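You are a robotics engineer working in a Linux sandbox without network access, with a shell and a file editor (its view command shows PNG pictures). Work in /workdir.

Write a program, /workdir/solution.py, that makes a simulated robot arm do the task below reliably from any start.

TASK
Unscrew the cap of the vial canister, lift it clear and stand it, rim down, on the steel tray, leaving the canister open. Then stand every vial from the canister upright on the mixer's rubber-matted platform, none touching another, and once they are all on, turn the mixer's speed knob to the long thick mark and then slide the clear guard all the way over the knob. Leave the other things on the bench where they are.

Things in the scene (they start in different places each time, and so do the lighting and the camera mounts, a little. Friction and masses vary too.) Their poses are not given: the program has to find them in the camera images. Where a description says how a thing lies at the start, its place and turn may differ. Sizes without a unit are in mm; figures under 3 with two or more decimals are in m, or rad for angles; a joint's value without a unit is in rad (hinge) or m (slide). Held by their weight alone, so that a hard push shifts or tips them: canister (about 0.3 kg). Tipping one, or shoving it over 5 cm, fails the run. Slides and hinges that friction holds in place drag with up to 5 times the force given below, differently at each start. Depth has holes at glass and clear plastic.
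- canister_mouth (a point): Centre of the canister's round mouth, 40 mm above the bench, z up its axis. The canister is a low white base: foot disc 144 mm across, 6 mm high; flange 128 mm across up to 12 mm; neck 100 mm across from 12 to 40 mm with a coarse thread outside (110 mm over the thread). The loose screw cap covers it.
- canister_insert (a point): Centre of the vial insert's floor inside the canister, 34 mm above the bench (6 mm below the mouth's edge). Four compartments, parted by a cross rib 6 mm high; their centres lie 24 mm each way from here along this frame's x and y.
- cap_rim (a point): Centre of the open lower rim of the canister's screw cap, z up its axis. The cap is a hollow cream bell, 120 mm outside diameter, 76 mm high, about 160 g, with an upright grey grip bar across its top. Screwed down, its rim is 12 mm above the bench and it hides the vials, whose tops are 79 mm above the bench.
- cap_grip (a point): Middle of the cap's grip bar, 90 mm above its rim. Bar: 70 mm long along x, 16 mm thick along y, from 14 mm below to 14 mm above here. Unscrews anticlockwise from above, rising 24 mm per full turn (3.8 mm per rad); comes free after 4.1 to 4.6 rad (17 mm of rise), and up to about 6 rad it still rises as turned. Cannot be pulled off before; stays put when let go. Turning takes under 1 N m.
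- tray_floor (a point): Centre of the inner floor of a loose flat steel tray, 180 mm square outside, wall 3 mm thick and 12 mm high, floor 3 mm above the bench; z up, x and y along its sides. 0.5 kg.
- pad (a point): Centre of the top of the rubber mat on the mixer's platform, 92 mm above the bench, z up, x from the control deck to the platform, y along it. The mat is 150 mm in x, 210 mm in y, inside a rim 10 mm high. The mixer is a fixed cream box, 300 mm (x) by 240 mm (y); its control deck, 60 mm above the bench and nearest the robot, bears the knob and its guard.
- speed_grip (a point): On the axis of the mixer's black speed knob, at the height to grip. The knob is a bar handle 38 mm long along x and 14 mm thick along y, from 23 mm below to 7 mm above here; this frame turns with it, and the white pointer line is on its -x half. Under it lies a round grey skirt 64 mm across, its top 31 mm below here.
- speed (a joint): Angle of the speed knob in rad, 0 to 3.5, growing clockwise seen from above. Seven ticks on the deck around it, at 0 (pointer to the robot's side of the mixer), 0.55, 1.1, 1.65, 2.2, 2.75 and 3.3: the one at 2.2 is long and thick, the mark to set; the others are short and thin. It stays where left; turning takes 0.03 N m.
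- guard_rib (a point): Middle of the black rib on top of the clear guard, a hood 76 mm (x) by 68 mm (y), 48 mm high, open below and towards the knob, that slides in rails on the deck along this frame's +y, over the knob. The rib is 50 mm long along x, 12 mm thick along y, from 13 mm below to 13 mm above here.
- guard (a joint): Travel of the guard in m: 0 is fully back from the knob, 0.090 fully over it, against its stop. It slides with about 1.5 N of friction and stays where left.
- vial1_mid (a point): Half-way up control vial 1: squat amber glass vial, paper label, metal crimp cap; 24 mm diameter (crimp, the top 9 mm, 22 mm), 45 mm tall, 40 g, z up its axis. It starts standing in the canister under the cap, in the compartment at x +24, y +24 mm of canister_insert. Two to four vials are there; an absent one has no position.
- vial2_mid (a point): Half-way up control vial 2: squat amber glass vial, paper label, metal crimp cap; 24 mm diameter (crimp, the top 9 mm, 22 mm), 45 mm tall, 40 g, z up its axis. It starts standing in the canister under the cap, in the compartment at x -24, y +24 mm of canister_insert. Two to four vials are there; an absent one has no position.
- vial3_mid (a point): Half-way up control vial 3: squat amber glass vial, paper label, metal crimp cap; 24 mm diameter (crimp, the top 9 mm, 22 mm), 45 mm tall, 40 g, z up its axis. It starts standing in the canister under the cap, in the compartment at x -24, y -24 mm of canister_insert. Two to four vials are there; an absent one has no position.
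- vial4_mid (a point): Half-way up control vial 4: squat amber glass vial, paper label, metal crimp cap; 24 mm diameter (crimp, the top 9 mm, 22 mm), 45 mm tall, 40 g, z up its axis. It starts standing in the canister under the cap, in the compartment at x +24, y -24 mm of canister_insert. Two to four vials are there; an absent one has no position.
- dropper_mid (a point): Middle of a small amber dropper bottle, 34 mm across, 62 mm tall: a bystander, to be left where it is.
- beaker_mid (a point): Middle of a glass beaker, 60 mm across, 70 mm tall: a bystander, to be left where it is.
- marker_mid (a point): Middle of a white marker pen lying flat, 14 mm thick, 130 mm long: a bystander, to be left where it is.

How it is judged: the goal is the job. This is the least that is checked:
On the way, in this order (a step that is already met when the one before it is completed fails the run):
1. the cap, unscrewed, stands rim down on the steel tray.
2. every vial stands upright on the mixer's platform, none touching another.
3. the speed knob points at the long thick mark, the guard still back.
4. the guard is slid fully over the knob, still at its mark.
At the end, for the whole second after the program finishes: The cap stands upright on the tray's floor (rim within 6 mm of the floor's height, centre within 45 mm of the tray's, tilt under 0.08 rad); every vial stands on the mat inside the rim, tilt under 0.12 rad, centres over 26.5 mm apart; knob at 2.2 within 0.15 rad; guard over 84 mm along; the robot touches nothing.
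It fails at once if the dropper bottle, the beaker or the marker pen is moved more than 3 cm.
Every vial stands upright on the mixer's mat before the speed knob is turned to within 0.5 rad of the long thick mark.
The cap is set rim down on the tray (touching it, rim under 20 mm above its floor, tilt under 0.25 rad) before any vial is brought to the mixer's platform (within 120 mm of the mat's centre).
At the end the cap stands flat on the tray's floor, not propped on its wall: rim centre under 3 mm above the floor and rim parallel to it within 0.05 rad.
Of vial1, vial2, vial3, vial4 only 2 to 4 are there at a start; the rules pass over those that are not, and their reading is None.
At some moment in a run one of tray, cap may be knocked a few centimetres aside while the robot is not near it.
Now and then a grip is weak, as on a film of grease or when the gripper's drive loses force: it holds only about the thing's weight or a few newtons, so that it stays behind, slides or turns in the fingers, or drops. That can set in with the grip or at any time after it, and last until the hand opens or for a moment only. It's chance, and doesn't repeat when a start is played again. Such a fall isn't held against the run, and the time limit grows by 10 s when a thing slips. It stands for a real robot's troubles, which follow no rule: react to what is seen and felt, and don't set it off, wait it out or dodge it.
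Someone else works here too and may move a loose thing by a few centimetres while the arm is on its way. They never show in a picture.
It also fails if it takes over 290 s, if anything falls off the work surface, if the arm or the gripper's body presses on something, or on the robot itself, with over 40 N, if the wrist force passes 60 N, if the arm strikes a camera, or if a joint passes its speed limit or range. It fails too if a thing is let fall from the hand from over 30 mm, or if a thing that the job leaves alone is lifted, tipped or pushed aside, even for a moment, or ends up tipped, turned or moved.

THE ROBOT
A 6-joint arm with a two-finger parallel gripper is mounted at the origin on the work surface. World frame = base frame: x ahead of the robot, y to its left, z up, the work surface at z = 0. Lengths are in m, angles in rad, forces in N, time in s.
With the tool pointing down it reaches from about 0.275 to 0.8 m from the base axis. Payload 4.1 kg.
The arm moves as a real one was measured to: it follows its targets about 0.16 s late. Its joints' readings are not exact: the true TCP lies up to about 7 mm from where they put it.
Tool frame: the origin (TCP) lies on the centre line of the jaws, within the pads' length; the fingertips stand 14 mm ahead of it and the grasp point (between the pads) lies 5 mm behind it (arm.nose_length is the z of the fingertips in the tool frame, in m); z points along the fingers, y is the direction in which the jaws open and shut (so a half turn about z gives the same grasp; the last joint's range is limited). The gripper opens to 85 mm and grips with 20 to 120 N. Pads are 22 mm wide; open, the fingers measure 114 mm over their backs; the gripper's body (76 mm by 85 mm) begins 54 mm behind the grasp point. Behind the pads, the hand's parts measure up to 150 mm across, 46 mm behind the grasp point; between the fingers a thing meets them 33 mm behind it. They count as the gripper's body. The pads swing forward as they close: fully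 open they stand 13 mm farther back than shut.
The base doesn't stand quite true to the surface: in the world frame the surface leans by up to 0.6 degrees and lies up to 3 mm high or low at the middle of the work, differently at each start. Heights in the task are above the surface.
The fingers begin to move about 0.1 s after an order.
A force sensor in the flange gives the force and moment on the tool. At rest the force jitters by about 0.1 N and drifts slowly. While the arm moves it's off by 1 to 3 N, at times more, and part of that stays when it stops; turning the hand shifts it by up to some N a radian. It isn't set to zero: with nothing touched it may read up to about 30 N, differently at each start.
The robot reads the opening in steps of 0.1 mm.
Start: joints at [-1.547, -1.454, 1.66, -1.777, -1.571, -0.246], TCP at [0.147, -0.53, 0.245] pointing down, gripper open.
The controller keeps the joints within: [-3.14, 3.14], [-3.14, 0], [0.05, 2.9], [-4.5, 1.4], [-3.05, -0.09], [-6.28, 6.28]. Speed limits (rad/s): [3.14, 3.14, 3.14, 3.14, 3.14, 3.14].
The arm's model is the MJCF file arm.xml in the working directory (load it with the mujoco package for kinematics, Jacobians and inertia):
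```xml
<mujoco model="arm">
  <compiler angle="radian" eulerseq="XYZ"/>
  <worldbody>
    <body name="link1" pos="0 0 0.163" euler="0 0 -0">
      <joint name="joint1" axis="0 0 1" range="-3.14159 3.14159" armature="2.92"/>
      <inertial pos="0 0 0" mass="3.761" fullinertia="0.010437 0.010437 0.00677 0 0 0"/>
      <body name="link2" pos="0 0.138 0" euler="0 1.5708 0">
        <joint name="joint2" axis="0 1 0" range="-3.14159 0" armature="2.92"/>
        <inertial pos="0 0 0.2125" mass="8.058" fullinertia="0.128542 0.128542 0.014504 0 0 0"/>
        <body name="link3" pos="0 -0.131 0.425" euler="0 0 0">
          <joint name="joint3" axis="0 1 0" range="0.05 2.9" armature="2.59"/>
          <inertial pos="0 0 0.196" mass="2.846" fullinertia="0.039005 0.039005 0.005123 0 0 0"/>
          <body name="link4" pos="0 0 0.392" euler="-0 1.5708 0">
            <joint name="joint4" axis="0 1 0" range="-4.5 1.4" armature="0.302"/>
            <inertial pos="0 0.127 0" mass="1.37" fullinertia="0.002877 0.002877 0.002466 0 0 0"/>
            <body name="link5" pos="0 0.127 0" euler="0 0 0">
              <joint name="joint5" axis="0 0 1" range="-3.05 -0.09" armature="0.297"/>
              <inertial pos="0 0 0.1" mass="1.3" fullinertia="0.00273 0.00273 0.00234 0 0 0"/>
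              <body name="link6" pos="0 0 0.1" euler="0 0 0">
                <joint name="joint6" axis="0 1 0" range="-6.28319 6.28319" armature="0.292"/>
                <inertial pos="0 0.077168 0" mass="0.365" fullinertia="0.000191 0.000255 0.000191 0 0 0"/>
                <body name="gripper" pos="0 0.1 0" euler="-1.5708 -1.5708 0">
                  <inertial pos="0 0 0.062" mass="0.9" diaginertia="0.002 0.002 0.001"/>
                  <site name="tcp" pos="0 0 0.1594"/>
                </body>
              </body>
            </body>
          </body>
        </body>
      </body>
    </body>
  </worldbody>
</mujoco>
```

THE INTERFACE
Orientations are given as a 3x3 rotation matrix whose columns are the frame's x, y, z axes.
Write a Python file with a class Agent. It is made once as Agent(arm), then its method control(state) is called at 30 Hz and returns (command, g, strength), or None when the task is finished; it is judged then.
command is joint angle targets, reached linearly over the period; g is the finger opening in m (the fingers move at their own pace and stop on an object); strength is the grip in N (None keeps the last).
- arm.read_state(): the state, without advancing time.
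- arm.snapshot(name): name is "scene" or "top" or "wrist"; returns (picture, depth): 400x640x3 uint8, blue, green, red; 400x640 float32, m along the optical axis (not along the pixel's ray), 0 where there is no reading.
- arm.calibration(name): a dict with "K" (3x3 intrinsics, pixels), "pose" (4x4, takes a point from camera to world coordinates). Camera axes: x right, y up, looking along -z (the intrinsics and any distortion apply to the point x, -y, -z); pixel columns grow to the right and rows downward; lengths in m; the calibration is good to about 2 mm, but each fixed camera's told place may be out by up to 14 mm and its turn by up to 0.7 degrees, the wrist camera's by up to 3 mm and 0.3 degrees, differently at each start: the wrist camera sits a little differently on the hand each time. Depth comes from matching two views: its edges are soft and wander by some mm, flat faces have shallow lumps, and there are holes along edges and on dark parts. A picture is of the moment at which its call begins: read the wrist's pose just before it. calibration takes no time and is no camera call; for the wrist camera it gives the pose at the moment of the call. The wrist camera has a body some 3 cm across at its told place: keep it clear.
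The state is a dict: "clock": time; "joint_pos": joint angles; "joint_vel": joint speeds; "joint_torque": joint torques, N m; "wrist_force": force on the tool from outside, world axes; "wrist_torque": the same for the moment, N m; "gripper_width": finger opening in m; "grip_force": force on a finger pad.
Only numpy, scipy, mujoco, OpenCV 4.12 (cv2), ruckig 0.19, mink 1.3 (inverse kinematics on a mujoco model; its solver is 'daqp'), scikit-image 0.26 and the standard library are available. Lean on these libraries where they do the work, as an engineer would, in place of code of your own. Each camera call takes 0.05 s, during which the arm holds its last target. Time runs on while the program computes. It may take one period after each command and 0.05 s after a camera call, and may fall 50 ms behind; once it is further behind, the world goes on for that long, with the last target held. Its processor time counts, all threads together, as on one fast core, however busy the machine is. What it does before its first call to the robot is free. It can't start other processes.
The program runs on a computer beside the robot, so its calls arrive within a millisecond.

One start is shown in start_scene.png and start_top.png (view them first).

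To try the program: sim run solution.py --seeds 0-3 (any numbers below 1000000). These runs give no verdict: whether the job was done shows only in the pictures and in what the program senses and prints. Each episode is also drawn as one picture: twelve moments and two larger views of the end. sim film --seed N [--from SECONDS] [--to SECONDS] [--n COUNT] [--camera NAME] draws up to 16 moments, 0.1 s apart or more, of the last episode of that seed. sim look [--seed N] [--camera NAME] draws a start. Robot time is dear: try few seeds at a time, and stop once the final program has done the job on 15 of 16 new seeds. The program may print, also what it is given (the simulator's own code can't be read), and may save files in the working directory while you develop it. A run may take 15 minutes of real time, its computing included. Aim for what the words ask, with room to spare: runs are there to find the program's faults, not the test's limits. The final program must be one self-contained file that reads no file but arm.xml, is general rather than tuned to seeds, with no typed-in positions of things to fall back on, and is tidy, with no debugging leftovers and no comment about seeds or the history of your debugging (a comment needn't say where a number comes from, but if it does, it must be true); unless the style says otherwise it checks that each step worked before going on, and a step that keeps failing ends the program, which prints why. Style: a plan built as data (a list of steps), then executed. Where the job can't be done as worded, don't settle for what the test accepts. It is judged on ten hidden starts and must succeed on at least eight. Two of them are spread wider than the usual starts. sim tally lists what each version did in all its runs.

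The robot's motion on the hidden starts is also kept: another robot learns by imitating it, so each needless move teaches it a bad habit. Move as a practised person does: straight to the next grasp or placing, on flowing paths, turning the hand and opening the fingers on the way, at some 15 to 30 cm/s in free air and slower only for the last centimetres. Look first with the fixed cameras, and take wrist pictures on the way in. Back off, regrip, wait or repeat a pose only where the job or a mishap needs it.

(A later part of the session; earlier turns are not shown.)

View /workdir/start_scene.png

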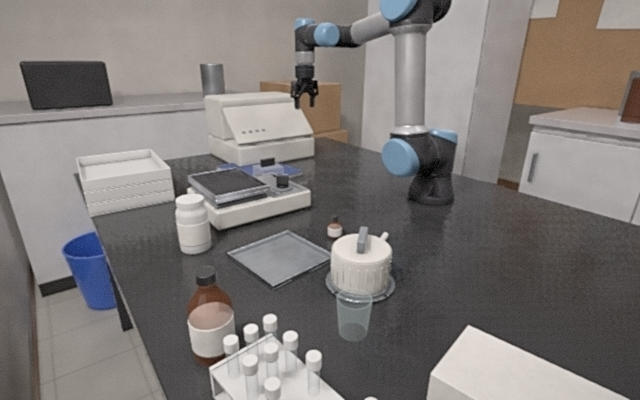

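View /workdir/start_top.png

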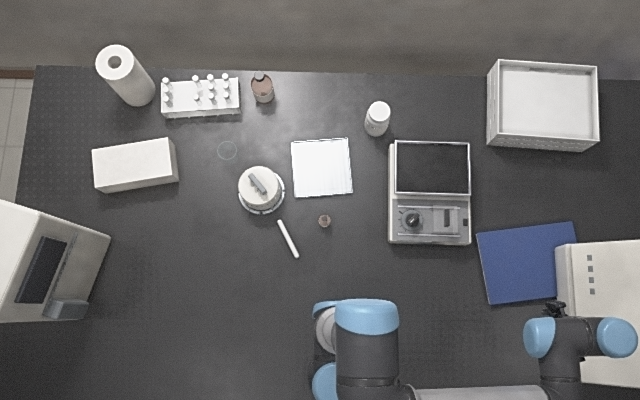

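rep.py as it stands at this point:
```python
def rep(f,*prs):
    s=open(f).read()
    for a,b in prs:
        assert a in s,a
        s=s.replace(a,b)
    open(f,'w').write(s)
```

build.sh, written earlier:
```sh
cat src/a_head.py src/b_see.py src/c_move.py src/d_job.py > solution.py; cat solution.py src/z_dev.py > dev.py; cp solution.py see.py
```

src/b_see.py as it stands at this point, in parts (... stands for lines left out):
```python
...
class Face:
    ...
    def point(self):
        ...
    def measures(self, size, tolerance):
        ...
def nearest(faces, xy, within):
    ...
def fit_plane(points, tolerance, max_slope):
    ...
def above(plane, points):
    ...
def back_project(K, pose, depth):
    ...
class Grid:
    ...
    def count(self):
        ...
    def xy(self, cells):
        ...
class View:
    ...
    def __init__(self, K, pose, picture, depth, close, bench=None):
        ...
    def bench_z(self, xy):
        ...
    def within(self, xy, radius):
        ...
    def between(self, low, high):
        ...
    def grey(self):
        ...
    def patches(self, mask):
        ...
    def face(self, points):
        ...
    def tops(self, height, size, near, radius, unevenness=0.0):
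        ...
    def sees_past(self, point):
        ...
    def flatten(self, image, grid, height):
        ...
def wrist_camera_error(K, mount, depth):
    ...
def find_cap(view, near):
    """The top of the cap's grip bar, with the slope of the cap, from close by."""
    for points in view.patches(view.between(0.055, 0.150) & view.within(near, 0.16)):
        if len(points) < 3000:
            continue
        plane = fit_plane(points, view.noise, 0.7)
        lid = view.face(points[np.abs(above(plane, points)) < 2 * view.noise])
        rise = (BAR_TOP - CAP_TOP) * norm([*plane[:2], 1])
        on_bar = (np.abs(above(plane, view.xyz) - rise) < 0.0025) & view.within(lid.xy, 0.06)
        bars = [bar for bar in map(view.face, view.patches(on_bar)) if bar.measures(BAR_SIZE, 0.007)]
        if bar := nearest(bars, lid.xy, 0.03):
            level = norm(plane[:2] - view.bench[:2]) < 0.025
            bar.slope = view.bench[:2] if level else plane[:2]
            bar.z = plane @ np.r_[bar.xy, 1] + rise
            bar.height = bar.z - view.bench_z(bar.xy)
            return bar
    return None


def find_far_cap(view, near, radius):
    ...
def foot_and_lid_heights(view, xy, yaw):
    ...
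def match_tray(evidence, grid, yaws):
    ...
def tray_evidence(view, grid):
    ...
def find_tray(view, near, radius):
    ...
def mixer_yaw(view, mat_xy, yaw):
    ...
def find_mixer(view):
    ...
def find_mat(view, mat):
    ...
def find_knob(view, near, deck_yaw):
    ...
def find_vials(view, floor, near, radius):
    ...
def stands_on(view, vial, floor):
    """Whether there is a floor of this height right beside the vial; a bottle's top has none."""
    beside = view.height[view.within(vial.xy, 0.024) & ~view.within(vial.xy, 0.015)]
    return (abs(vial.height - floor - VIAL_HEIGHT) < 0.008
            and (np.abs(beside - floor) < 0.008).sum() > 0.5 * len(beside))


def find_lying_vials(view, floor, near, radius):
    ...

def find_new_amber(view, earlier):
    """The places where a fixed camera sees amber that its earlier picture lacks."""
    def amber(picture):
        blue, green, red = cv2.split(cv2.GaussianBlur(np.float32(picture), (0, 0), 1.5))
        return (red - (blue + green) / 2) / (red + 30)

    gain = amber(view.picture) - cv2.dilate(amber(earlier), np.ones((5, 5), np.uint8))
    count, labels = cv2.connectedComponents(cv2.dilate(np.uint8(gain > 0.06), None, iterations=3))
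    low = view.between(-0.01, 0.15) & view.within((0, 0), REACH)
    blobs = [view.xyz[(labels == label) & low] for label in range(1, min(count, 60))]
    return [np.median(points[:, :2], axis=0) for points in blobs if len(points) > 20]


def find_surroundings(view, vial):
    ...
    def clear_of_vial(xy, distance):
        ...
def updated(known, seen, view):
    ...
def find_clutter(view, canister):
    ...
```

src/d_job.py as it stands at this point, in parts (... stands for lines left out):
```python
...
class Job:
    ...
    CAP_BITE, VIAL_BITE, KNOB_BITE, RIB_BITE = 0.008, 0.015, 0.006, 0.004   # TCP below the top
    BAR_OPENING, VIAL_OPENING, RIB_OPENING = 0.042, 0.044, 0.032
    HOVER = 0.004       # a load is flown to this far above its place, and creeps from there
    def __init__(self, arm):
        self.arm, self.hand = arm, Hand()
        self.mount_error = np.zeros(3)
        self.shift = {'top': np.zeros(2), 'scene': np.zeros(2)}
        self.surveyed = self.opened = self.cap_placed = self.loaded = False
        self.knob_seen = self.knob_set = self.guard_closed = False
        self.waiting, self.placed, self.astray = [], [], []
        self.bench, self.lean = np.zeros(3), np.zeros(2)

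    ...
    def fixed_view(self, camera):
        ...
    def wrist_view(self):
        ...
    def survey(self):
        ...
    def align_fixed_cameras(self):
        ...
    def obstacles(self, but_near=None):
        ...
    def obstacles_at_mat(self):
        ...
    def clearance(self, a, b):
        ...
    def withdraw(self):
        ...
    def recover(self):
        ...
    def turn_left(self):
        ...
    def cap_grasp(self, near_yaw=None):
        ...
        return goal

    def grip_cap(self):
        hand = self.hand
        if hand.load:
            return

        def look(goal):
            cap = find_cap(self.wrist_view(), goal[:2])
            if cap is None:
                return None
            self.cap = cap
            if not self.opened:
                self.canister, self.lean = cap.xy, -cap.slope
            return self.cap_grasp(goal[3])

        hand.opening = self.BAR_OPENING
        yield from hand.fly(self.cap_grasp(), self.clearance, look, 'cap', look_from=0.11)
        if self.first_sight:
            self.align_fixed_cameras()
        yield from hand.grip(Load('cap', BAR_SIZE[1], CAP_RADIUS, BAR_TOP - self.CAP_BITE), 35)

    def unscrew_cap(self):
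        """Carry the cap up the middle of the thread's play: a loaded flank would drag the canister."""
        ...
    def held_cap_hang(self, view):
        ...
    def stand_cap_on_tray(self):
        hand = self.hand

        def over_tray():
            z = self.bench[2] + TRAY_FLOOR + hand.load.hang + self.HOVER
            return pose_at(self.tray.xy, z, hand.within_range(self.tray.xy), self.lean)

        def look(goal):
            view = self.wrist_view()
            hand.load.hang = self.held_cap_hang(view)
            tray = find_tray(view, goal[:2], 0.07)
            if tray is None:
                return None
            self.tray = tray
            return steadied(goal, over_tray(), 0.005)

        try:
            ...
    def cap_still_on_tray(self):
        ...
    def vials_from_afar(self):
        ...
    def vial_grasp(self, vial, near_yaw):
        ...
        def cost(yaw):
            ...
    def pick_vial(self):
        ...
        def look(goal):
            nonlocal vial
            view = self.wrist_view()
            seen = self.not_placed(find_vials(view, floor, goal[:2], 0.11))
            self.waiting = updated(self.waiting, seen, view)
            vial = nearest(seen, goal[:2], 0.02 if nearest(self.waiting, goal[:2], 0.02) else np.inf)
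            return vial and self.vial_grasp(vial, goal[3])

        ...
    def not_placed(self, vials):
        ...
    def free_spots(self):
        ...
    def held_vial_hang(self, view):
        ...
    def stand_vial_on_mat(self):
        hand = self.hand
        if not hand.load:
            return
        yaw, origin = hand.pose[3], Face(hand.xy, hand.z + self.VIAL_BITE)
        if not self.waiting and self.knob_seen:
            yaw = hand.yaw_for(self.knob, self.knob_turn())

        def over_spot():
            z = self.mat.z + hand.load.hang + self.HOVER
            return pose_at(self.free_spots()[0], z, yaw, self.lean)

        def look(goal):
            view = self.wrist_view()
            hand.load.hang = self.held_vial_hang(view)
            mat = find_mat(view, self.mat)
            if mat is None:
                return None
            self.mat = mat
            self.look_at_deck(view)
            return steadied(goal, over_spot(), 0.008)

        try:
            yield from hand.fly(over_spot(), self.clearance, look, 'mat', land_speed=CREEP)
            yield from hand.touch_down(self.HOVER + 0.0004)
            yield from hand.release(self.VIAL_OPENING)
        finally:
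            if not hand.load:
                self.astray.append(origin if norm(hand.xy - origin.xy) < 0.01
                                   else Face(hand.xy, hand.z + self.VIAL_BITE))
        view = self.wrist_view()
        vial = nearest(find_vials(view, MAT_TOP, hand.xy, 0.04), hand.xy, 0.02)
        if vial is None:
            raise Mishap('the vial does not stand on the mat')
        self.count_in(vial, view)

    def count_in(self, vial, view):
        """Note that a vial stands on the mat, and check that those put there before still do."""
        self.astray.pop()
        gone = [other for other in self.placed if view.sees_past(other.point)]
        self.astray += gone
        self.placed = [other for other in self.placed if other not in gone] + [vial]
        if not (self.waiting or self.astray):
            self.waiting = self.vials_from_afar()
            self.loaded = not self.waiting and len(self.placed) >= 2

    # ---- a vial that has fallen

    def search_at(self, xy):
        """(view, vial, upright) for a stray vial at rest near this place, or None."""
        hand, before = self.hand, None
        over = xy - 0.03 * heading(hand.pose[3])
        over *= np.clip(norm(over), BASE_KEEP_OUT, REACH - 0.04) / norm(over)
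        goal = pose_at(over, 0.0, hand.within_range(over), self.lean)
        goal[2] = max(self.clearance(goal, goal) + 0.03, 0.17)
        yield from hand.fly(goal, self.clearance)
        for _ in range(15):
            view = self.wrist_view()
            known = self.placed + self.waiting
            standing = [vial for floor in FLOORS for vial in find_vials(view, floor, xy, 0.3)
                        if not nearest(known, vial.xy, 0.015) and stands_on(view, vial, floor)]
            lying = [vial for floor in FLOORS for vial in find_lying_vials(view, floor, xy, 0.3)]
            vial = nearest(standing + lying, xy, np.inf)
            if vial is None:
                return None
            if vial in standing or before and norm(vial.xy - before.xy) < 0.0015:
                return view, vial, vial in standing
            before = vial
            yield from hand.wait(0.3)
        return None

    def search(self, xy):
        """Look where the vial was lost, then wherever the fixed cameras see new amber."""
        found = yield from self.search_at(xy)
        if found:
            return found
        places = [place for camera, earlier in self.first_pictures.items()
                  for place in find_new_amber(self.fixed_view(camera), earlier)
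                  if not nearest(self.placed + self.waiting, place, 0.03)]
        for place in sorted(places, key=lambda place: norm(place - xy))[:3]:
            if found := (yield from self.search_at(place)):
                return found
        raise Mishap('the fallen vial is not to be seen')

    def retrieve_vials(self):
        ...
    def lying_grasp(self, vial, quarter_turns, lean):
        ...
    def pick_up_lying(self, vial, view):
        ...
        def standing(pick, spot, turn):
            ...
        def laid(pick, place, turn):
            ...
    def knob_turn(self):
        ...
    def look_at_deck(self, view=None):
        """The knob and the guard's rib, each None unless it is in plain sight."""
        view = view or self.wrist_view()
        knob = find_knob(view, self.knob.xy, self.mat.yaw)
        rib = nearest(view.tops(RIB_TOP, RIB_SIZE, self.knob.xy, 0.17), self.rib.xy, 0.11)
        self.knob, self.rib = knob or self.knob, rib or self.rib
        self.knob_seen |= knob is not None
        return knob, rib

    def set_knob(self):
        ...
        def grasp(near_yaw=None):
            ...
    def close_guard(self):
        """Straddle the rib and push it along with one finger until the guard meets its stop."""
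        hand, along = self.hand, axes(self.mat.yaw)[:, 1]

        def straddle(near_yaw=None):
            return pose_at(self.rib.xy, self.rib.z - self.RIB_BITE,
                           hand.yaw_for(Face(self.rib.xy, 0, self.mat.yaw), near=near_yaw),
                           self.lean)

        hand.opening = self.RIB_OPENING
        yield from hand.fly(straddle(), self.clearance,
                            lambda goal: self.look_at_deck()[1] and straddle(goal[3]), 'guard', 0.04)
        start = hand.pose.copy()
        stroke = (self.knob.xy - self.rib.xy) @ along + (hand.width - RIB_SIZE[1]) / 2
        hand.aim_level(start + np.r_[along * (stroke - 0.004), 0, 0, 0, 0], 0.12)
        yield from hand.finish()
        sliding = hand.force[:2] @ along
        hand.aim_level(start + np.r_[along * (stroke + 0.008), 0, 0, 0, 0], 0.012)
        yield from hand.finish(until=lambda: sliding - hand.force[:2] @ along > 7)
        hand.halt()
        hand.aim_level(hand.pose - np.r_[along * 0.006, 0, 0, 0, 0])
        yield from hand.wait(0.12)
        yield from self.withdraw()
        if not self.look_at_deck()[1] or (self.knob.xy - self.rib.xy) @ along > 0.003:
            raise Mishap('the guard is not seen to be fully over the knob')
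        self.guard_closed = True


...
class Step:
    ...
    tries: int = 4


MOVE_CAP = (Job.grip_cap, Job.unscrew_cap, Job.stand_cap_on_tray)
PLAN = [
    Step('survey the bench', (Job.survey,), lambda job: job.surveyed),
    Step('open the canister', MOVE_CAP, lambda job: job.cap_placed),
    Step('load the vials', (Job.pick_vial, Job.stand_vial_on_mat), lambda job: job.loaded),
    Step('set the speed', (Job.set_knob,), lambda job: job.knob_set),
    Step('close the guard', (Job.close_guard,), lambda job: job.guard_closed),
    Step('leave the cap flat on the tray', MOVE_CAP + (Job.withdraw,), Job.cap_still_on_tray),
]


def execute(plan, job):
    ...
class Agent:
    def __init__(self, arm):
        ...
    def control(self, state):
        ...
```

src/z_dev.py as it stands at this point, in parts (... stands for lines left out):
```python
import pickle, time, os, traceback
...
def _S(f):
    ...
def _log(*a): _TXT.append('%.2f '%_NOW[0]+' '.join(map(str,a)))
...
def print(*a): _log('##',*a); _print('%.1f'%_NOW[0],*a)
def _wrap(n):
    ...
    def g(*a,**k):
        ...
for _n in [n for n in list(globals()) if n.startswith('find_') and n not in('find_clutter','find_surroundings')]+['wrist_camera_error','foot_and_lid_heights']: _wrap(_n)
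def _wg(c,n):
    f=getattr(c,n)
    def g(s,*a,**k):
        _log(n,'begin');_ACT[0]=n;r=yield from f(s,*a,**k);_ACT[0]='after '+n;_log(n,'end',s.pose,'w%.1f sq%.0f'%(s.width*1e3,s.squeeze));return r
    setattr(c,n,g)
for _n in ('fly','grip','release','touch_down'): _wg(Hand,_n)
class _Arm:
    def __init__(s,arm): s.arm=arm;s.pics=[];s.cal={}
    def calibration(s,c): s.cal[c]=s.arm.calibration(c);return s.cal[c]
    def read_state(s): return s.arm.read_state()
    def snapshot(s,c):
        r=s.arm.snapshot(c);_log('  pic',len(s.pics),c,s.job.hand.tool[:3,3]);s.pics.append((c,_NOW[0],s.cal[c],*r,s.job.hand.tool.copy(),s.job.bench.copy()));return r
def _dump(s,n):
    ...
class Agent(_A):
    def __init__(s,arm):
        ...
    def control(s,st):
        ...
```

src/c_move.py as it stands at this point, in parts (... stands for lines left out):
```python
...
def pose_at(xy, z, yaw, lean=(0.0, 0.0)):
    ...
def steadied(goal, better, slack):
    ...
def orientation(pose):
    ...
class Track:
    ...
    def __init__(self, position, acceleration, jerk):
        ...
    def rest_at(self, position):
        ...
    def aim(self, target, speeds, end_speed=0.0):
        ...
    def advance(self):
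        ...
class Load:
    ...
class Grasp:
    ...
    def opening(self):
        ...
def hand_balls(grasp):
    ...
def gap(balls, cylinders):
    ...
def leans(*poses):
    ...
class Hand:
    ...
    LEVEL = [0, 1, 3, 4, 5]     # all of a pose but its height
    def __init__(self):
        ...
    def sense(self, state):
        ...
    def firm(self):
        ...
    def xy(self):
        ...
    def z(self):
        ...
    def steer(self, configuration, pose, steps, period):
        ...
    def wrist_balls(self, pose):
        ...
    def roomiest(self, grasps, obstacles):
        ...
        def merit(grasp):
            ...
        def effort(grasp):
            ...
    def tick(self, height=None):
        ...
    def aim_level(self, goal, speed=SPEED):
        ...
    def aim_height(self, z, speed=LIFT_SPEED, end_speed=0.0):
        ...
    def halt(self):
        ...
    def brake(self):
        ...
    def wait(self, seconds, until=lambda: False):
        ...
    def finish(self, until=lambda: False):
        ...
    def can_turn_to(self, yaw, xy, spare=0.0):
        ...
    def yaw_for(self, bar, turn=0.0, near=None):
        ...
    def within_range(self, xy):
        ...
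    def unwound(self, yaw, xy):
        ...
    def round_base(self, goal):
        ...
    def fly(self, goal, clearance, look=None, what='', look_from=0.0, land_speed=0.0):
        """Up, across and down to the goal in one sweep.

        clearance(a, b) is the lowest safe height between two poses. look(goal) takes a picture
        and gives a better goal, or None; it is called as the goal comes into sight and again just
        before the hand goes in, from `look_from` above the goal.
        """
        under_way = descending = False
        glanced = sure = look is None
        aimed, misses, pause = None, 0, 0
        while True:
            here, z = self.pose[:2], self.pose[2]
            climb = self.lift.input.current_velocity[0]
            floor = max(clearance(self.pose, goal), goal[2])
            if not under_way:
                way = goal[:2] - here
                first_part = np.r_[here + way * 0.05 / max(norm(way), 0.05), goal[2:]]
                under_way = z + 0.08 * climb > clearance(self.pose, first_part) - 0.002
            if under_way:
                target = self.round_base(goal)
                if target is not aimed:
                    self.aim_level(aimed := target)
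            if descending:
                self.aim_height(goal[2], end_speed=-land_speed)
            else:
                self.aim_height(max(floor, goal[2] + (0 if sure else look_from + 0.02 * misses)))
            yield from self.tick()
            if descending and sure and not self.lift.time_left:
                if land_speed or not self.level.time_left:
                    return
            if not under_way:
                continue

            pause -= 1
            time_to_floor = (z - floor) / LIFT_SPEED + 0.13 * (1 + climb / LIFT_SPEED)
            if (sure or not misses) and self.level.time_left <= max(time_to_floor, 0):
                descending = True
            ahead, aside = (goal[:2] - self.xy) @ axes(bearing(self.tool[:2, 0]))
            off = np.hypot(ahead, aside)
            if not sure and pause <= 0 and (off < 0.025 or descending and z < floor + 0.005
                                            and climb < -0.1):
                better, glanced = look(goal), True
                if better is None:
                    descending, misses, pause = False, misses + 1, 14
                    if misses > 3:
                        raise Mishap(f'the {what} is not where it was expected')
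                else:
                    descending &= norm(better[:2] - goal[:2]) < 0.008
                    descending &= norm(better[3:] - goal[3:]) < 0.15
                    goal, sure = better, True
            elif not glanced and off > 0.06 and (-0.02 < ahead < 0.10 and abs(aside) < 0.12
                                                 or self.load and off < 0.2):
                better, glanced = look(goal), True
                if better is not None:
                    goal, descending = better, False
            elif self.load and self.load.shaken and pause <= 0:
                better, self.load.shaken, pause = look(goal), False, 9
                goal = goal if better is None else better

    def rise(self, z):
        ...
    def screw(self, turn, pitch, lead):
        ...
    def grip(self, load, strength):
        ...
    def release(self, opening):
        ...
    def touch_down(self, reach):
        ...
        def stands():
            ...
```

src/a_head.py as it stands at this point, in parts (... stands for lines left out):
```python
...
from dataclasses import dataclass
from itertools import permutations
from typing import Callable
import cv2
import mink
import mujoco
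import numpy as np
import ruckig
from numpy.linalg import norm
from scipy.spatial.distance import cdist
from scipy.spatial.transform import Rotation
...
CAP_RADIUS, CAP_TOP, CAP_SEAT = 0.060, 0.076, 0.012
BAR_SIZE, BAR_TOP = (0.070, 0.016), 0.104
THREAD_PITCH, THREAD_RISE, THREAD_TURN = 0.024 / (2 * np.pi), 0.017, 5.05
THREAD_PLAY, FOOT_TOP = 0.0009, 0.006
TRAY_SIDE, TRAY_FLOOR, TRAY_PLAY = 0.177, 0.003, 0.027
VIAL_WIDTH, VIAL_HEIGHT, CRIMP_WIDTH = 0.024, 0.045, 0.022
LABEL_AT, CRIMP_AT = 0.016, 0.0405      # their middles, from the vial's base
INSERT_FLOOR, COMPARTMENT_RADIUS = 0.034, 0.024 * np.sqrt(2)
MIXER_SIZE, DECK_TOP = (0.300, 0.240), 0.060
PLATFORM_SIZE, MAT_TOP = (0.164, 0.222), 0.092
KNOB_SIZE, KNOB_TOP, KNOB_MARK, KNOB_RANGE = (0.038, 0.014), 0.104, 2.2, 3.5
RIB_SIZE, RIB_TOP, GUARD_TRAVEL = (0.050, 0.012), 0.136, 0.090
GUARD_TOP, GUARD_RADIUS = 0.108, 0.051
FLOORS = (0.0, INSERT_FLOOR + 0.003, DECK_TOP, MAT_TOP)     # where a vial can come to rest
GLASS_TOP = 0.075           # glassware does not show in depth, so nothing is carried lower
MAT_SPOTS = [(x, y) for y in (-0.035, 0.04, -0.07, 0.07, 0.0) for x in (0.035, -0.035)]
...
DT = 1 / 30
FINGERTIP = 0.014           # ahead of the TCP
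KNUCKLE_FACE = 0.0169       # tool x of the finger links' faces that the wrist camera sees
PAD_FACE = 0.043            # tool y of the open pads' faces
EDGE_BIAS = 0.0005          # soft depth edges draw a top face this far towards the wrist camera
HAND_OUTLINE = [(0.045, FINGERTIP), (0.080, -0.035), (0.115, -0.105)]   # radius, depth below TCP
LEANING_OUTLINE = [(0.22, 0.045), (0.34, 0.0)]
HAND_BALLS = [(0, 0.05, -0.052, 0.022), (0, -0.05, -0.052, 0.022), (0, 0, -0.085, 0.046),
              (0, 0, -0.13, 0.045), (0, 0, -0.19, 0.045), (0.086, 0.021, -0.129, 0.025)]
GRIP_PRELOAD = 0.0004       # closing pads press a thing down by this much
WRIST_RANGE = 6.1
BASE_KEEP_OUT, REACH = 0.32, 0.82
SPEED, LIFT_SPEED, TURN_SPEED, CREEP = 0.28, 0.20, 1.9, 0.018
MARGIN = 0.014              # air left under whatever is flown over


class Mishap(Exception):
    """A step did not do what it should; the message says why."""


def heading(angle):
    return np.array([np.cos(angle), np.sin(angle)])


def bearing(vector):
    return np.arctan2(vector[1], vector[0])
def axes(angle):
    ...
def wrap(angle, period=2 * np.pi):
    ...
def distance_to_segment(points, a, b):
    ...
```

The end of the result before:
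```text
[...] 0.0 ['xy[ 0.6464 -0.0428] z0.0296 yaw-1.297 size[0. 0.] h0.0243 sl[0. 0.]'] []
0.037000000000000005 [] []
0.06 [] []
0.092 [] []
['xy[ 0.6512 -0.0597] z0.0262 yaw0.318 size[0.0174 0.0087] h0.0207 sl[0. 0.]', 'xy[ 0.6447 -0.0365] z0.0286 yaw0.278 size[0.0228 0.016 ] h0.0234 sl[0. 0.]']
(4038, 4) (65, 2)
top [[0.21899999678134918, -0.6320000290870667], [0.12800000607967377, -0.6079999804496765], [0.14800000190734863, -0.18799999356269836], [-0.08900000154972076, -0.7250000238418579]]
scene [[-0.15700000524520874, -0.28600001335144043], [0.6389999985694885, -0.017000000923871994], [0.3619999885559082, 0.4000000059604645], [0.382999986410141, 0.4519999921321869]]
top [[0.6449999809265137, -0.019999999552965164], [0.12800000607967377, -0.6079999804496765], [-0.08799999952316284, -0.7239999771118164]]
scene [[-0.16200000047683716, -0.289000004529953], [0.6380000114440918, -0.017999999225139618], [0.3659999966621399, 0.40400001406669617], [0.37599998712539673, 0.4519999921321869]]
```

```bash
cd /workdir; python - <<'E'
from rep import rep
rep('src/b_see.py',("""    gain = amber(view.picture) - cv2.dilate(amber(earlier), np.ones((5, 5), np.uint8))
""","""    before = cv2.dilate(amber(earlier), np.ones((5, 5), np.uint8))
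    gain = amber(view.picture) - np.maximum(before, np.median(before))
"""),("gain > 0.06","gain > 0.045"),("> 0.5 * len(beside)","> 0.35 * len(beside)"))
rep('src/d_job.py',("""                  if not nearest(self.placed + self.waiting, place, 0.03)]
        for place in sorted(places, key=lambda place: norm(place - xy))[:3]:""","""                  if not nearest(self.placed + self.waiting, place, 0.035)
                  and norm(place - self.cap.xy) > CAP_RADIUS + 0.005]
        around = [xy - 0.14 * heading(self.hand.pose[3] + side) for side in (-0.7, 0.7, np.pi)]
        for place in sorted(places, key=lambda place: norm(place - xy))[:3] + around:"""),
("then wherever the fixed cameras see new amber.","where the fixed cameras see new amber, then around."),
("""        yield from hand.fly(self.cap_grasp(), self.clearance, look, 'cap', look_from=0.11)
""","""        try:
            yield from hand.fly(self.cap_grasp(), self.clearance, look, 'cap', look_from=0.11)
        except Mishap:
            for camera in ('scene', 'top'):
                self.cap = find_far_cap(self.fixed_view(camera), np.zeros(2), REACH) or self.cap
            raise
"""))
rep('src/b_see.py',("view.between(0.055, 0.150) & view.within(near, 0.16)","view.between(0.055, 0.175) & view.within(near, 0.16)"))
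rep('src/d_job.py',("(Job.pick_vial, Job.stand_vial_on_mat), lambda","MOVE_VIAL, lambda"),("PLAN = [","MOVE_VIAL = (Job.retrieve_vials, Job.pick_vial, Job.stand_vial_on_mat)\nPLAN = ["))
rep('src/z_dev.py',("class _Arm:","""_rm=Hand.roomiest
def _room(s,g,o):
    r=_rm(s,g,o);_log('roomiest',len(g),r);return r
Hand.roomiest=_room
class _Arm:"""))
E
sh build.sh; (cat dev.py src/inj.py; echo "DROP_AT,DROP_ROOM,DROP_NEAR,DROP_DIR,DROP_END=1,.08,[-.1,.3],-1.3,False") > ex3.py; sim run ex3.py --seeds 3,9; for f in $(ls -t data/*.txt | head -2); do sed -n '/slipped/,$p' $f | grep -v '\[\]$\|begin' | head -70; done
```

```text
seed 3: ran (52.5 s, 1.62 s of it while the program computed)
  peaks (forces smoothed over 0.04 s; joint_speed as a share of its limit): {'wrist_N': 8.39, 'joint_speed': 0.6}; upsets: ['tray was moved 25 mm at 2.9 s', 'cap knocked at 35.6 s']
  printed:
    data/r_220532120_12421
    24.3 drop at [ 0.68  -0.015]
    32.2 Trying again to load the vials: the vial slipped.
    46.9 Trying again to load the vials: the vial is not where it was expected.
    48.8 Trying again to load the vials: the vial is not where it was expected.
    50.7 Stopped, could not load the vials: the vial is not where it was expected.
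    50.7 vials 1 knob err -1.499 rib-knob [  0.6833 -89.9974] cap-tray [-3.1431  0.032 ] mount [ 2.0736 -0.8608  0.    ] shift [4.9325 7.1347]
seed 9: ran (61.7 s, 0.83 s of it while the program computed)
  peaks (forces smoothed over 0.04 s; joint_speed as a share of its limit): {'wrist_N': 16.45, 'joint_speed': 0.6}; upsets: ['tray was moved 22 mm at 9.6 s', 'cap knocked at 41.8 s']
  printed:
    data/r_220533816_12422
    21.9 drop at [ 0.51 -0.05]
    29.6 Trying again to load the vials: the vial slipped.
    60.1 Done.
    60.1 vials 3 knob err 0.015 rib-knob [-0.3954  0.5384] cap-tray [-33.5731  12.3238] mount [1.5218 0.0908 0.    ] shift [-12.0752  -7.0057]
seed 3 drawn, picture: /workdir/pics/film_23_3.png
seed 9 drawn, picture: /workdir/pics/film_23_9.png
2 run
29.61 ## Trying again to load the vials: the vial slipped.
30.03 release end [ 0.51   -0.09    0.145   1.8416  0.     -0.    ] w52.3 sq0
30.87 fly end [ 0.518  -0.1179  0.2249  1.8416  0.0078  0.0083] w56.0 sq0
30.87   pic 17 wrist [ 0.517  -0.1142  0.2237]
30.87     find_lying_vials [(513.3 -62.9 25.8) yaw-1.372 0x0 h24.6 sl0.000]
31.22   pic 18 wrist [ 0.518  -0.1179  0.2249]
31.22     find_lying_vials [(513.2 -62.6 26.0) yaw-1.399 0x0 h24.8 sl0.000]
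31.22 roomiest 2 None
31.22 roomiest 2 Grasp(pose=array([ 0.5139, -0.0666,  0.023 ,  1.7426,  0.0855, -0.4926]), width=0.024)
31.22 roomiest 24 Grasp(pose=array([ 0.657 , -0.2416,  0.1212,  1.7426, -0.1831,  1.055 ]), width=0.024)
33.88 fly end [ 0.5139 -0.0666  0.0309  1.7426  0.0855 -0.4926] w40.0 sq0
34.45 touch_down end [ 0.5139 -0.0666  0.0229  1.7426  0.0855 -0.4926] w40.0 sq0
34.68 grip end [ 0.5139 -0.0666  0.0229  1.7426  0.0855 -0.4926] w22.5 sq37
39.22 fly end [ 0.657  -0.2416  0.1327  1.7426 -0.1831  1.055 ] w22.5 sq35
40.08 touch_down end [ 0.657  -0.2416  0.1171  1.7426 -0.1831  1.055 ] w22.5 sq35
40.28 release end [ 0.657  -0.2416  0.12    1.7426 -0.1831  1.055 ] w35.8 sq0
42.85 fly end [ 0.6622 -0.2712  0.1977  1.7426  0.0078  0.0083] w40.0 sq0
42.85   pic 19 wrist [ 0.6619 -0.27    0.1976]
42.85     find_vials [(477.1 -216.9 107.5) yaw-0.200 28x16 h106.3 sl0.000]
42.85     find_vials [(657.1 -251.9 139.2) yaw1.386 24x20 h138.1 sl0.000; (652.8 -326.1 139.2) yaw-1.411 24x20 h138.0 sl0.000]
42.85   pic 20 top [ 0.6619 -0.27    0.1976]
42.85   pic 21 scene [ 0.6619 -0.27    0.1976]
42.85     find_new_amber [[ 0.661  -0.2687]; [0.3965 0.2615]]
43.62 fly end [ 0.6662 -0.2983  0.1976  1.7426  0.0078  0.0083] w40.0 sq0
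43.62   pic 22 wrist [ 0.6654 -0.2931  0.1976]
43.62     find_vials [(657.3 -252.1 139.4) yaw1.160 23x20 h138.3 sl0.000; (653.5 -324.7 139.3) yaw-1.505 23x20 h138.1 sl0.000]
45.94   pic 23 wrist [0.4427 0.1884 0.1652]
45.94     find_vials [(403.5 274.8 80.3) yaw-0.226 21x20 h79.1 sl0.000]
46.29   pic 24 wrist [0.4126 0.2572 0.16  ]
46.29     find_vials [(402.1 274.9 79.9) yaw1.511 22x21 h78.9 sl0.000]
47.11 fly end [0.4021 0.2749 0.0649 2.0226 0.0078 0.0083] w44.0 sq0
47.38 grip end [0.4021 0.2749 0.0649 2.0226 0.0078 0.0083] w22.9 sq26
49.61   pic 25 wrist [ 0.5246 -0.128   0.1402]
49.61     find_mat None
50.33   pic 26 wrist [ 0.5758 -0.2985  0.1388]
50.33     find_mat (621.8 -287.1 94.3) yaw-0.097 0x0 h0.0 sl0.000
50.33     find_knob None
50.64 fly end [ 0.5815 -0.3183  0.1279  2.0226  0.0078  0.0083] w22.9 sq26
50.98 touch_down end [ 0.5815 -0.3183  0.1235  2.0226  0.0078  0.0083] w22.9 sq27
51.21 release end [ 0.5815 -0.3183  0.1246  2.0226  0.0078  0.0083] w41.1 sq0
51.21   pic 27 wrist [ 0.5815 -0.3183  0.1245]
51.21     find_vials [(557.7 -328.5 143.1) yaw-0.910 25x16 h142.1 sl0.000; (581.8 -319.9 139.8) yaw-1.458 24x21 h138.8 sl0.000]
51.21   pic 28 top [ 0.5815 -0.3183  0.1245]
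51.21   pic 29 scene [ 0.5815 -0.3183  0.1245]
52.19   pic 30 wrist [ 0.5386 -0.278   0.1732]
52.19     find_knob (471.8 -217.4 107.6) yaw-0.135 35x13 h106.6 sl0.000
52.51   pic 31 wrist [ 0.4878 -0.2334  0.1756]
52.51     find_knob (470.7 -217.6 107.1) yaw-0.197 36x14 h106.1 sl0.000
53.16 fly end [ 0.4707 -0.2176  0.1011  2.9445  0.0078  0.0083] w42.0 sq0
53.46 grip end [ 0.4707 -0.2176  0.1011  2.9445  0.0078  0.0083] w13.8 sq17
55.42 release end [ 0.4707 -0.2176  0.1011  0.8442  0.0078  0.0083] w36.8 sq0
55.42   pic 32 wrist [ 0.4707 -0.2176  0.101 ]
55.42     find_knob (471.2 -218.1 107.1) yaw-2.299 39x13 h106.1 sl0.000
56.64   pic 33 wrist [ 0.4659 -0.2826  0.1756]
56.64     find_knob (472.2 -218.0 106.8) yaw-2.290 35x14 h105.8 sl0.000
57.16   pic 34 wrist [ 0.4642 -0.3042  0.1934]
57.16     find_knob (472.6 -218.2 106.7) yaw-2.312 37x15 h105.8 sl0.000
57.81 fly end [ 0.464  -0.306   0.1355 -0.0974  0.0078  0.0083] w32.0 sq0
60.08   pic 35 wrist [ 0.4728 -0.2131  0.15  ]
60.08     find_knob None
60.08   pic 36 top [ 0.4728 -0.2131  0.15  ]
60.08     find_far_cap (652.4 115.3 105.5) yaw-0.242 0x0 h105.5 sl0.000
60.08     find_tray (685.9 103.0 14.9) yaw0.470 0x0 h0.0 sl0.000
60.08   pic 37 scene [ 0.4728 -0.2131  0.15  ]
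60.08     find_far_cap (653.3 115.9 107.5) yaw-0.272 0x0 h107.5 sl0.000
60.08     find_tray None
60.08 ## Done.
60.08   pic 38 top [ 0.4728 -0.2131  0.15  ]
60.08   pic 39 scene [ 0.4728 -0.2131  0.15  ]
60.08 ## vials 3 knob err 0.015 rib-knob [-0.3954  0.5384] cap-tray [-33.5731  12.3238] mount [1.5218 0.0908 0.    ] shift [-12.0752  -7.0057]
32.23 ## Trying again to load the vials: the vial slipped.
32.45 release end [ 0.68   -0.055   0.145   1.8416 -0.     -0.    ] w52.3 sq0
33.22 fly end [ 0.6879 -0.0819  0.2189  1.8416 -0.0144 -0.0014] w56.0 sq0
33.22   pic 17 wrist [ 0.6866 -0.0769  0.2172]
33.22     find_lying_vials [(682.5 -27.0 27.1) yaw-1.323 0x0 h24.2 sl0.000]
33.57   pic 18 wrist [ 0.6879 -0.0818  0.2189]
33.57     find_lying_vials [(682.3 -27.4 27.2) yaw-1.308 0x0 h24.2 sl0.000]
33.57 roomiest 2 Grasp(pose=array([ 0.6833, -0.0313,  0.0245,  1.8338,  0.182 , -0.6759]), width=0.024)
33.57 roomiest 24 Grasp(pose=array([ 0.6265, -0.2294,  0.1195,  1.8338, -0.2264,  0.8409]), width=0.024)
36.05 fly end [ 0.6833 -0.0313  0.0321  1.8338  0.182  -0.6759] w40.0 sq0
36.62 touch_down end [ 0.6833 -0.0313  0.0241  1.8338  0.182  -0.6759] w40.0 sq0
36.85 grip end [ 0.6833 -0.0313  0.0241  1.8338  0.182  -0.6759] w22.2 sq37
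41.12 fly end [ 0.6265 -0.2294  0.1311  1.8338 -0.2264  0.8409] w22.2 sq35
41.85 touch_down end [ 0.6265 -0.2294  0.1179  1.8338 -0.2264  0.8409] w22.2 sq36
42.05 release end [ 0.6265 -0.2294  0.1205  1.8338 -0.2264  0.8409] w35.5 sq0
44.28 fly end [ 0.6343 -0.2584  0.1975  1.8338 -0.0144 -0.0014] w40.0 sq0
44.28   pic 19 wrist [ 0.6342 -0.2581  0.1974]
44.28     find_vials [(444.9 -209.2 104.3) yaw-0.975 28x17 h101.2 sl0.000]
44.28     find_vials [(629.1 -240.9 138.7) yaw-1.101 23x22 h135.6 sl0.000; (619.8 -310.6 138.9) yaw-1.422 25x18 h135.8 sl0.000]
44.90   pic 20 wrist [ 0.578  -0.2441  0.1896]
45.38   pic 21 wrist [ 0.4685 -0.2157  0.1863]
45.90   pic 22 wrist [ 0.4448 -0.209   0.1432]
46.42   pic 23 wrist [ 0.4453 -0.2095  0.22  ]
46.93   pic 24 wrist [ 0.445  -0.2093  0.2471]
46.93 ## Trying again to load the vials: the vial is not where it was expected.
47.23 release end [ 0.4449 -0.2092  0.2493  1.8338 -0.0144 -0.0014] w52.3 sq0
47.26   pic 25 wrist [ 0.4449 -0.2092  0.2492]
47.77   pic 26 wrist [ 0.4449 -0.2092  0.2158]
48.29   pic 27 wrist [ 0.445  -0.2093  0.2271]
48.81   pic 28 wrist [ 0.445  -0.2093  0.2471]
48.81 ## Trying again to load the vials: the vial is not where it was expected.
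49.13 release end [ 0.4449 -0.2092  0.2493  1.8338 -0.0144 -0.0014] w52.3 sq0
49.17   pic 29 wrist [ 0.4449 -0.2092  0.2492]
49.68   pic 30 wrist [ 0.4449 -0.2092  0.2158]
50.20   pic 31 wrist [ 0.445  -0.2093  0.2271]
50.72   pic 32 wrist [ 0.445  -0.2093  0.2471]
50.72 ## Stopped, could not load the vials: the vial is not where it was expected.
50.72   pic 33 top [ 0.445  -0.2093  0.2471]
50.72   pic 34 scene [ 0.445  -0.2093  0.2471]
50.72 ## vials 1 knob err -1.499 rib-knob [  0.6833 -89.9974] cap-tray [-3.1431  0.032 ] mount [ 2.0736 -0.8608  0.    ] shift [4.9325 7.1347]
```

```bash
cd /workdir; grep -B3 -A3 'find_vials.*h13' data/*12422.txt | head -12; python - <<'E'
from rep import rep
rep('src/c_move.py',("        aimed, misses, pause = None, 0, 0\n","        aimed, misses, pause, vantage = None, 0, 0, goal[2] + look_from\n"),
("max(floor, goal[2] + (0 if sure else look_from + 0.02 * misses))","floor if sure else max(floor, vantage)"),
("""            if not sure and pause <= 0 and (off < 0.025 or descending and z < floor + 0.005
                                            and climb < -0.1):""","""            last_moment = descending and climb < -0.1 and z < floor + 0.005
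            if not sure and pause <= 0 and (off < (0.007 if misses else 0.022) or last_moment):"""),
("""                    descending, misses, pause = False, misses + 1, 14
""","""                    # A finger may hide it until the hand is right above; then try from higher up.
                    vantage, pause = (z + 0.04, 16) if misses else (z + 0.14 * climb, 2)
                    descending, misses = False, misses + 1
"""))
rep('src/d_job.py',("""                        if not nearest(known, vial.xy, 0.015) and stands_on""","""                        if not nearest(known, vial.xy, 0.02) and stands_on"""),
("            known = self.placed + self.waiting\n","            self.look_at_deck(view)\n            known = self.placed + self.waiting + [self.knob, self.rib]\n"),
("""        gone = [other for other in self.placed if view.sees_past(other.point)]
""","""        seen = find_vials(view, MAT_TOP, self.mat.xy, 0.13)
        gone = [other for other in self.placed
                if not nearest(seen, other.xy, 0.02) and view.sees_past(other.point)]
"""),
("hand.xy, 0.04), hand.xy, 0.02)","hand.xy, 0.04), hand.xy, 0.012)"),
("""        if not (self.waiting or self.astray):
            self.waiting = self.vials_from_afar()
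            self.loaded = not self.waiting and len(self.placed) >= 2
""","""        if not (self.waiting or self.astray):
            self.waiting = self.vials_from_afar()
        self.take_stock()

    def take_stock(self):
        \"\"\"With no vial left to fetch, all are on the mat, or else one has to be searched for.\"\"\"
        if not (self.waiting or self.astray):
            self.loaded = len(self.placed) >= self.vial_count
            self.astray = [] if self.loaded else [Face(self.canister, 0.0)]
"""),
("""        except Mishap:
            if self.waiting or len(self.placed) < 2:
                raise
            self.loaded = True      # seen from close by, the canister is empty after all
            return
""","""        except NotSeen:
            self.waiting = [other for other in self.waiting if norm(other.xy - hand.xy) > 0.02]
            self.take_stock()
            raise
"""),
("            self.waiting = updated(self.waiting, seen, view)\n","            self.waiting = updated(self.waiting, seen, view)\n            self.vial_count = np.clip(len(self.placed) + len(seen), self.vial_count, MOST_VIALS)\n"),
("        self.bench, self.lean =","        self.vial_count = FEWEST_VIALS\n        self.bench, self.lean ="),
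("self.knob_seen = self.knob_set","self.knob_seen = self.rib_seen = self.knob_set"),
("        self.knob_seen |= knob is not None\n","        self.knob_seen |= knob is not None\n        self.rib_seen |= rib is not None\n"),
("""        yield from hand.fly(straddle(), self.clearance,
                            lambda goal: self.look_at_deck()[1] and straddle(goal[3]), 'guard', 0.04)
""","""        yield from hand.fly(straddle(), self.clearance, None if self.rib_seen else look, 'guard', 0.04)
        self.rib_seen = False
"""),
("        hand.opening = self.RIB_OPENING\n","        def look(goal):\n            return self.look_at_deck()[1] and straddle(goal[3])\n\n        hand.opening = self.RIB_OPENING\n"))
rep('src/c_move.py',("raise Mishap(f'the {what} is not","raise NotSeen(f'the {what} is not"))
rep('src/a_head.py',("def heading",'class NotSeen(Mishap):\n    """The hand went to a thing and did not find it there."""\n\n\ndef heading'))
E
cat > src/inj2.py <<'E'
_rm2=Hand.roomiest;_N=[0]
def _r(s,g,o):
    _N[0]+=1
    return None if _N[0]<=2 else _rm2(s,g,o)
Hand.roomiest=_r
_oc=Job.stand_cap_on_tray
def _capdrop(self):
    h=self.hand;self._n=getattr(self,'_n',0)+1;z0=h.z
    if self._n==2:
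        yield from h.fly(pose_at(self.tray.xy+heading(self.tray.yaw)*.06,.125,h.pose[3]),self.clearance);h.opening=.04
    if self._n==1: h.opening=.019
    for c in _oc(self):
        if self._n==1 and h.z>z0+.025: h.opening=0
        yield c
PLAN[1]=Step(PLAN[1].name,(Job.grip_cap,Job.unscrew_cap,_capdrop),PLAN[1].done)
E
sh build.sh; (cat dev.py src/inj.py src/inj2.py; echo "DROP_AT,DROP_ROOM,DROP_NEAR,DROP_DIR,DROP_END=2,.08,[-.1,.3],1.0,False") > ex3.py; sim run ex3.py --seeds 3,5; for f in $(ls -t data/*.txt | head -2); do grep -A22 'cap slipped' $f | grep -v begin; sed -n '/vial slipped/,$p' $f | grep -v '\[\]$\|begin' | head -50; done
```

```text
17.87 release begin
18.10 release end [ 0.6538 -0.3248  0.1249  2.2338  0.0078  0.0083] w41.1 sq0
18.10   pic 13 wrist [ 0.6538 -0.3248  0.1248]
18.10     find_vials [(654.3 -326.1 139.6) yaw-1.195 24x21 h137.9 sl0.000]
18.10 fly begin
20.65   pic 14 wrist [0.4329 0.1427 0.1655]
20.65     find_vials [(404.2 272.2 80.2) yaw0.646 22x17 h79.2 sl0.000; (393.0 226.9 80.4) yaw0.105 22x21 h79.1 sl0.000]
--
42.85     find_vials []
42.85     find_vials []
42.85     find_vials [(477.1 -216.9 107.5) yaw-0.200 28x16 h106.3 sl0.000]
42.85     find_vials [(657.1 -251.9 139.2) yaw1.386 24x20 h138.1 sl0.000; (652.8 -326.1 139.2) yaw-1.411 24x20 h138.0 sl0.000]
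seed 3: stopped at 0.00 s: the program stopped with an error, or used up its computing time (0.0 s)
  peaks (forces smoothed over 0.04 s; joint_speed as a share of its limit): {'wrist_N': 0.0, 'joint_speed': 0.0}
  printed:
    Traceback (most recent call last):
      File "/workdir/ex3.py", line 1479, in __init__
        s.rec=_Arm(arm);super().__init__(s.rec);s.rec.job=s.job;s.log=[]
                        ~~~~~~~~~~~~~~~~^^^^^^^
      File "/workdir/ex3.py", line 1430, in __init__
        self.job = Job(arm)
                   ~~~^^^^^
      File "/workdir/ex3.py", line 848, in __init__
        self.vial_count = FEWEST_VIALS
                          ^^^^^^^^^^^^
    NameError: name 'FEWEST_VIALS' is not defined
seed 5: stopped at 0.00 s: the program stopped with an error, or used up its computing time (0.0 s)
  peaks (forces smoothed over 0.04 s; joint_speed as a share of its limit): {'wrist_N': 0.0, 'joint_speed': 0.0}
  printed:
    Traceback (most recent call last):
      File "/workdir/ex3.py", line 1479, in __init__
        s.rec=_Arm(arm);super().__init__(s.rec);s.rec.job=s.job;s.log=[]
                        ~~~~~~~~~~~~~~~~^^^^^^^
      File "/workdir/ex3.py", line 1430, in __init__
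        self.job = Job(arm)
                   ~~~^^^^^
      File "/workdir/ex3.py", line 848, in __init__
        self.vial_count = FEWEST_VIALS
                          ^^^^^^^^^^^^
    NameError: name 'FEWEST_VIALS' is not defined
2 run
29.61 ## Trying again to load the vials: the vial slipped.
30.03 release end [ 0.51   -0.09    0.145   1.8416  0.     -0.    ] w52.3 sq0
30.87 fly end [ 0.518  -0.1179  0.2249  1.8416  0.0078  0.0083] w56.0 sq0
30.87   pic 17 wrist [ 0.517  -0.1142  0.2237]
30.87     find_lying_vials [(513.3 -62.9 25.8) yaw-1.372 0x0 h24.6 sl0.000]
31.22   pic 18 wrist [ 0.518  -0.1179  0.2249]
31.22     find_lying_vials [(513.2 -62.6 26.0) yaw-1.399 0x0 h24.8 sl0.000]
31.22 roomiest 2 None
31.22 roomiest 2 Grasp(pose=array([ 0.5139, -0.0666,  0.023 ,  1.7426,  0.0855, -0.4926]), width=0.024)
31.22 roomiest 24 Grasp(pose=array([ 0.657 , -0.2416,  0.1212,  1.7426, -0.1831,  1.055 ]), width=0.024)
33.88 fly end [ 0.5139 -0.0666  0.0309  1.7426  0.0855 -0.4926] w40.0 sq0
34.45 touch_down end [ 0.5139 -0.0666  0.0229  1.7426  0.0855 -0.4926] w40.0 sq0
34.68 grip end [ 0.5139 -0.0666  0.0229  1.7426  0.0855 -0.4926] w22.5 sq37
39.22 fly end [ 0.657  -0.2416  0.1327  1.7426 -0.1831  1.055 ] w22.5 sq35
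40.08 touch_down end [ 0.657  -0.2416  0.1171  1.7426 -0.1831  1.055 ] w22.5 sq35
40.28 release end [ 0.657  -0.2416  0.12    1.7426 -0.1831  1.055 ] w35.8 sq0
42.85 fly end [ 0.6622 -0.2712  0.1977  1.7426  0.0078  0.0083] w40.0 sq0
42.85   pic 19 wrist [ 0.6619 -0.27    0.1976]
42.85     find_vials [(477.1 -216.9 107.5) yaw-0.200 28x16 h106.3 sl0.000]
42.85     find_vials [(657.1 -251.9 139.2) yaw1.386 24x20 h138.1 sl0.000; (652.8 -326.1 139.2) yaw-1.411 24x20 h138.0 sl0.000]
42.85   pic 20 top [ 0.6619 -0.27    0.1976]
42.85   pic 21 scene [ 0.6619 -0.27    0.1976]
42.85     find_new_amber [[ 0.661  -0.2687]; [0.3965 0.2615]]
43.62 fly end [ 0.6662 -0.2983  0.1976  1.7426  0.0078  0.0083] w40.0 sq0
43.62   pic 22 wrist [ 0.6654 -0.2931  0.1976]
43.62     find_vials [(657.3 -252.1 139.4) yaw1.160 23x20 h138.3 sl0.000; (653.5 -324.7 139.3) yaw-1.505 23x20 h138.1 sl0.000]
45.94   pic 23 wrist [0.4427 0.1884 0.1652]
45.94     find_vials [(403.5 274.8 80.3) yaw-0.226 21x20 h79.1 sl0.000]
46.29   pic 24 wrist [0.4126 0.2572 0.16  ]
46.29     find_vials [(402.1 274.9 79.9) yaw1.511 22x21 h78.9 sl0.000]
47.11 fly end [0.4021 0.2749 0.0649 2.0226 0.0078 0.0083] w44.0 sq0
47.38 grip end [0.4021 0.2749 0.0649 2.0226 0.0078 0.0083] w22.9 sq26
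49.61   pic 25 wrist [ 0.5246 -0.128   0.1402]
49.61     find_mat None
50.33   pic 26 wrist [ 0.5758 -0.2985  0.1388]
50.33     find_mat (621.8 -287.1 94.3) yaw-0.097 0x0 h0.0 sl0.000
50.33     find_knob None
50.64 fly end [ 0.5815 -0.3183  0.1279  2.0226  0.0078  0.0083] w22.9 sq26
50.98 touch_down end [ 0.5815 -0.3183  0.1235  2.0226  0.0078  0.0083] w22.9 sq27
51.21 release end [ 0.5815 -0.3183  0.1246  2.0226  0.0078  0.0083] w41.1 sq0
51.21   pic 27 wrist [ 0.5815 -0.3183  0.1245]
51.21     find_vials [(557.7 -328.5 143.1) yaw-0.910 25x16 h142.1 sl0.000; (581.8 -319.9 139.8) yaw-1.458 24x21 h138.8 sl0.000]
51.21   pic 28 top [ 0.5815 -0.3183  0.1245]
51.21   pic 29 scene [ 0.5815 -0.3183  0.1245]
52.19   pic 30 wrist [ 0.5386 -0.278   0.1732]
52.19     find_knob (471.8 -217.4 107.6) yaw-0.135 35x13 h106.6 sl0.000
52.51   pic 31 wrist [ 0.4878 -0.2334  0.1756]
52.51     find_knob (470.7 -217.6 107.1) yaw-0.197 36x14 h106.1 sl0.000
53.16 fly end [ 0.4707 -0.2176  0.1011  2.9445  0.0078  0.0083] w42.0 sq0
53.46 grip end [ 0.4707 -0.2176  0.1011  2.9445  0.0078  0.0083] w13.8 sq17
32.23 ## Trying again to load the vials: the vial slipped.
32.45 release end [ 0.68   -0.055   0.145   1.8416 -0.     -0.    ] w52.3 sq0
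33.22 fly end [ 0.6879 -0.0819  0.2189  1.8416 -0.0144 -0.0014] w56.0 sq0
33.22   pic 17 wrist [ 0.6866 -0.0769  0.2172]
33.22     find_lying_vials [(682.5 -27.0 27.1) yaw-1.323 0x0 h24.2 sl0.000]
33.57   pic 18 wrist [ 0.6879 -0.0818  0.2189]
33.57     find_lying_vials [(682.3 -27.4 27.2) yaw-1.308 0x0 h24.2 sl0.000]
33.57 roomiest 2 Grasp(pose=array([ 0.6833, -0.0313,  0.0245,  1.8338,  0.182 , -0.6759]), width=0.024)
33.57 roomiest 24 Grasp(pose=array([ 0.6265, -0.2294,  0.1195,  1.8338, -0.2264,  0.8409]), width=0.024)
36.05 fly end [ 0.6833 -0.0313  0.0321  1.8338  0.182  -0.6759] w40.0 sq0
36.62 touch_down end [ 0.6833 -0.0313  0.0241  1.8338  0.182  -0.6759] w40.0 sq0
36.85 grip end [ 0.6833 -0.0313  0.0241  1.8338  0.182  -0.6759] w22.2 sq37
41.12 fly end [ 0.6265 -0.2294  0.1311  1.8338 -0.2264  0.8409] w22.2 sq35
41.85 touch_down end [ 0.6265 -0.2294  0.1179  1.8338 -0.2264  0.8409] w22.2 sq36
42.05 release end [ 0.6265 -0.2294  0.1205  1.8338 -0.2264  0.8409] w35.5 sq0
44.28 fly end [ 0.6343 -0.2584  0.1975  1.8338 -0.0144 -0.0014] w40.0 sq0
44.28   pic 19 wrist [ 0.6342 -0.2581  0.1974]
44.28     find_vials [(444.9 -209.2 104.3) yaw-0.975 28x17 h101.2 sl0.000]
44.28     find_vials [(629.1 -240.9 138.7) yaw-1.101 23x22 h135.6 sl0.000; (619.8 -310.6 138.9) yaw-1.422 25x18 h135.8 sl0.000]
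44.90   pic 20 wrist [ 0.578  -0.2441  0.1896]
45.38   pic 21 wrist [ 0.4685 -0.2157  0.1863]
45.90   pic 22 wrist [ 0.4448 -0.209   0.1432]
46.42   pic 23 wrist [ 0.4453 -0.2095  0.22  ]
46.93   pic 24 wrist [ 0.445  -0.2093  0.2471]
46.93 ## Trying again to load the vials: the vial is not where it was expected.
47.23 release end [ 0.4449 -0.2092  0.2493  1.8338 -0.0144 -0.0014] w52.3 sq0
47.26   pic 25 wrist [ 0.4449 -0.2092  0.2492]
47.77   pic 26 wrist [ 0.4449 -0.2092  0.2158]
48.29   pic 27 wrist [ 0.445  -0.2093  0.2271]
48.81   pic 28 wrist [ 0.445  -0.2093  0.2471]
48.81 ## Trying again to load the vials: the vial is not where it was expected.
49.13 release end [ 0.4449 -0.2092  0.2493  1.8338 -0.0144 -0.0014] w52.3 sq0
49.17   pic 29 wrist [ 0.4449 -0.2092  0.2492]
49.68   pic 30 wrist [ 0.4449 -0.2092  0.2158]
50.20   pic 31 wrist [ 0.445  -0.2093  0.2271]
50.72   pic 32 wrist [ 0.445  -0.2093  0.2471]
50.72 ## Stopped, could not load the vials: the vial is not where it was expected.
50.72   pic 33 top [ 0.445  -0.2093  0.2471]
50.72   pic 34 scene [ 0.445  -0.2093  0.2471]
50.72 ## vials 1 knob err -1.499 rib-knob [  0.6833 -89.9974] cap-tray [-3.1431  0.032 ] mount [ 2.0736 -0.8608  0.    ] shift [4.9325 7.1347]
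```

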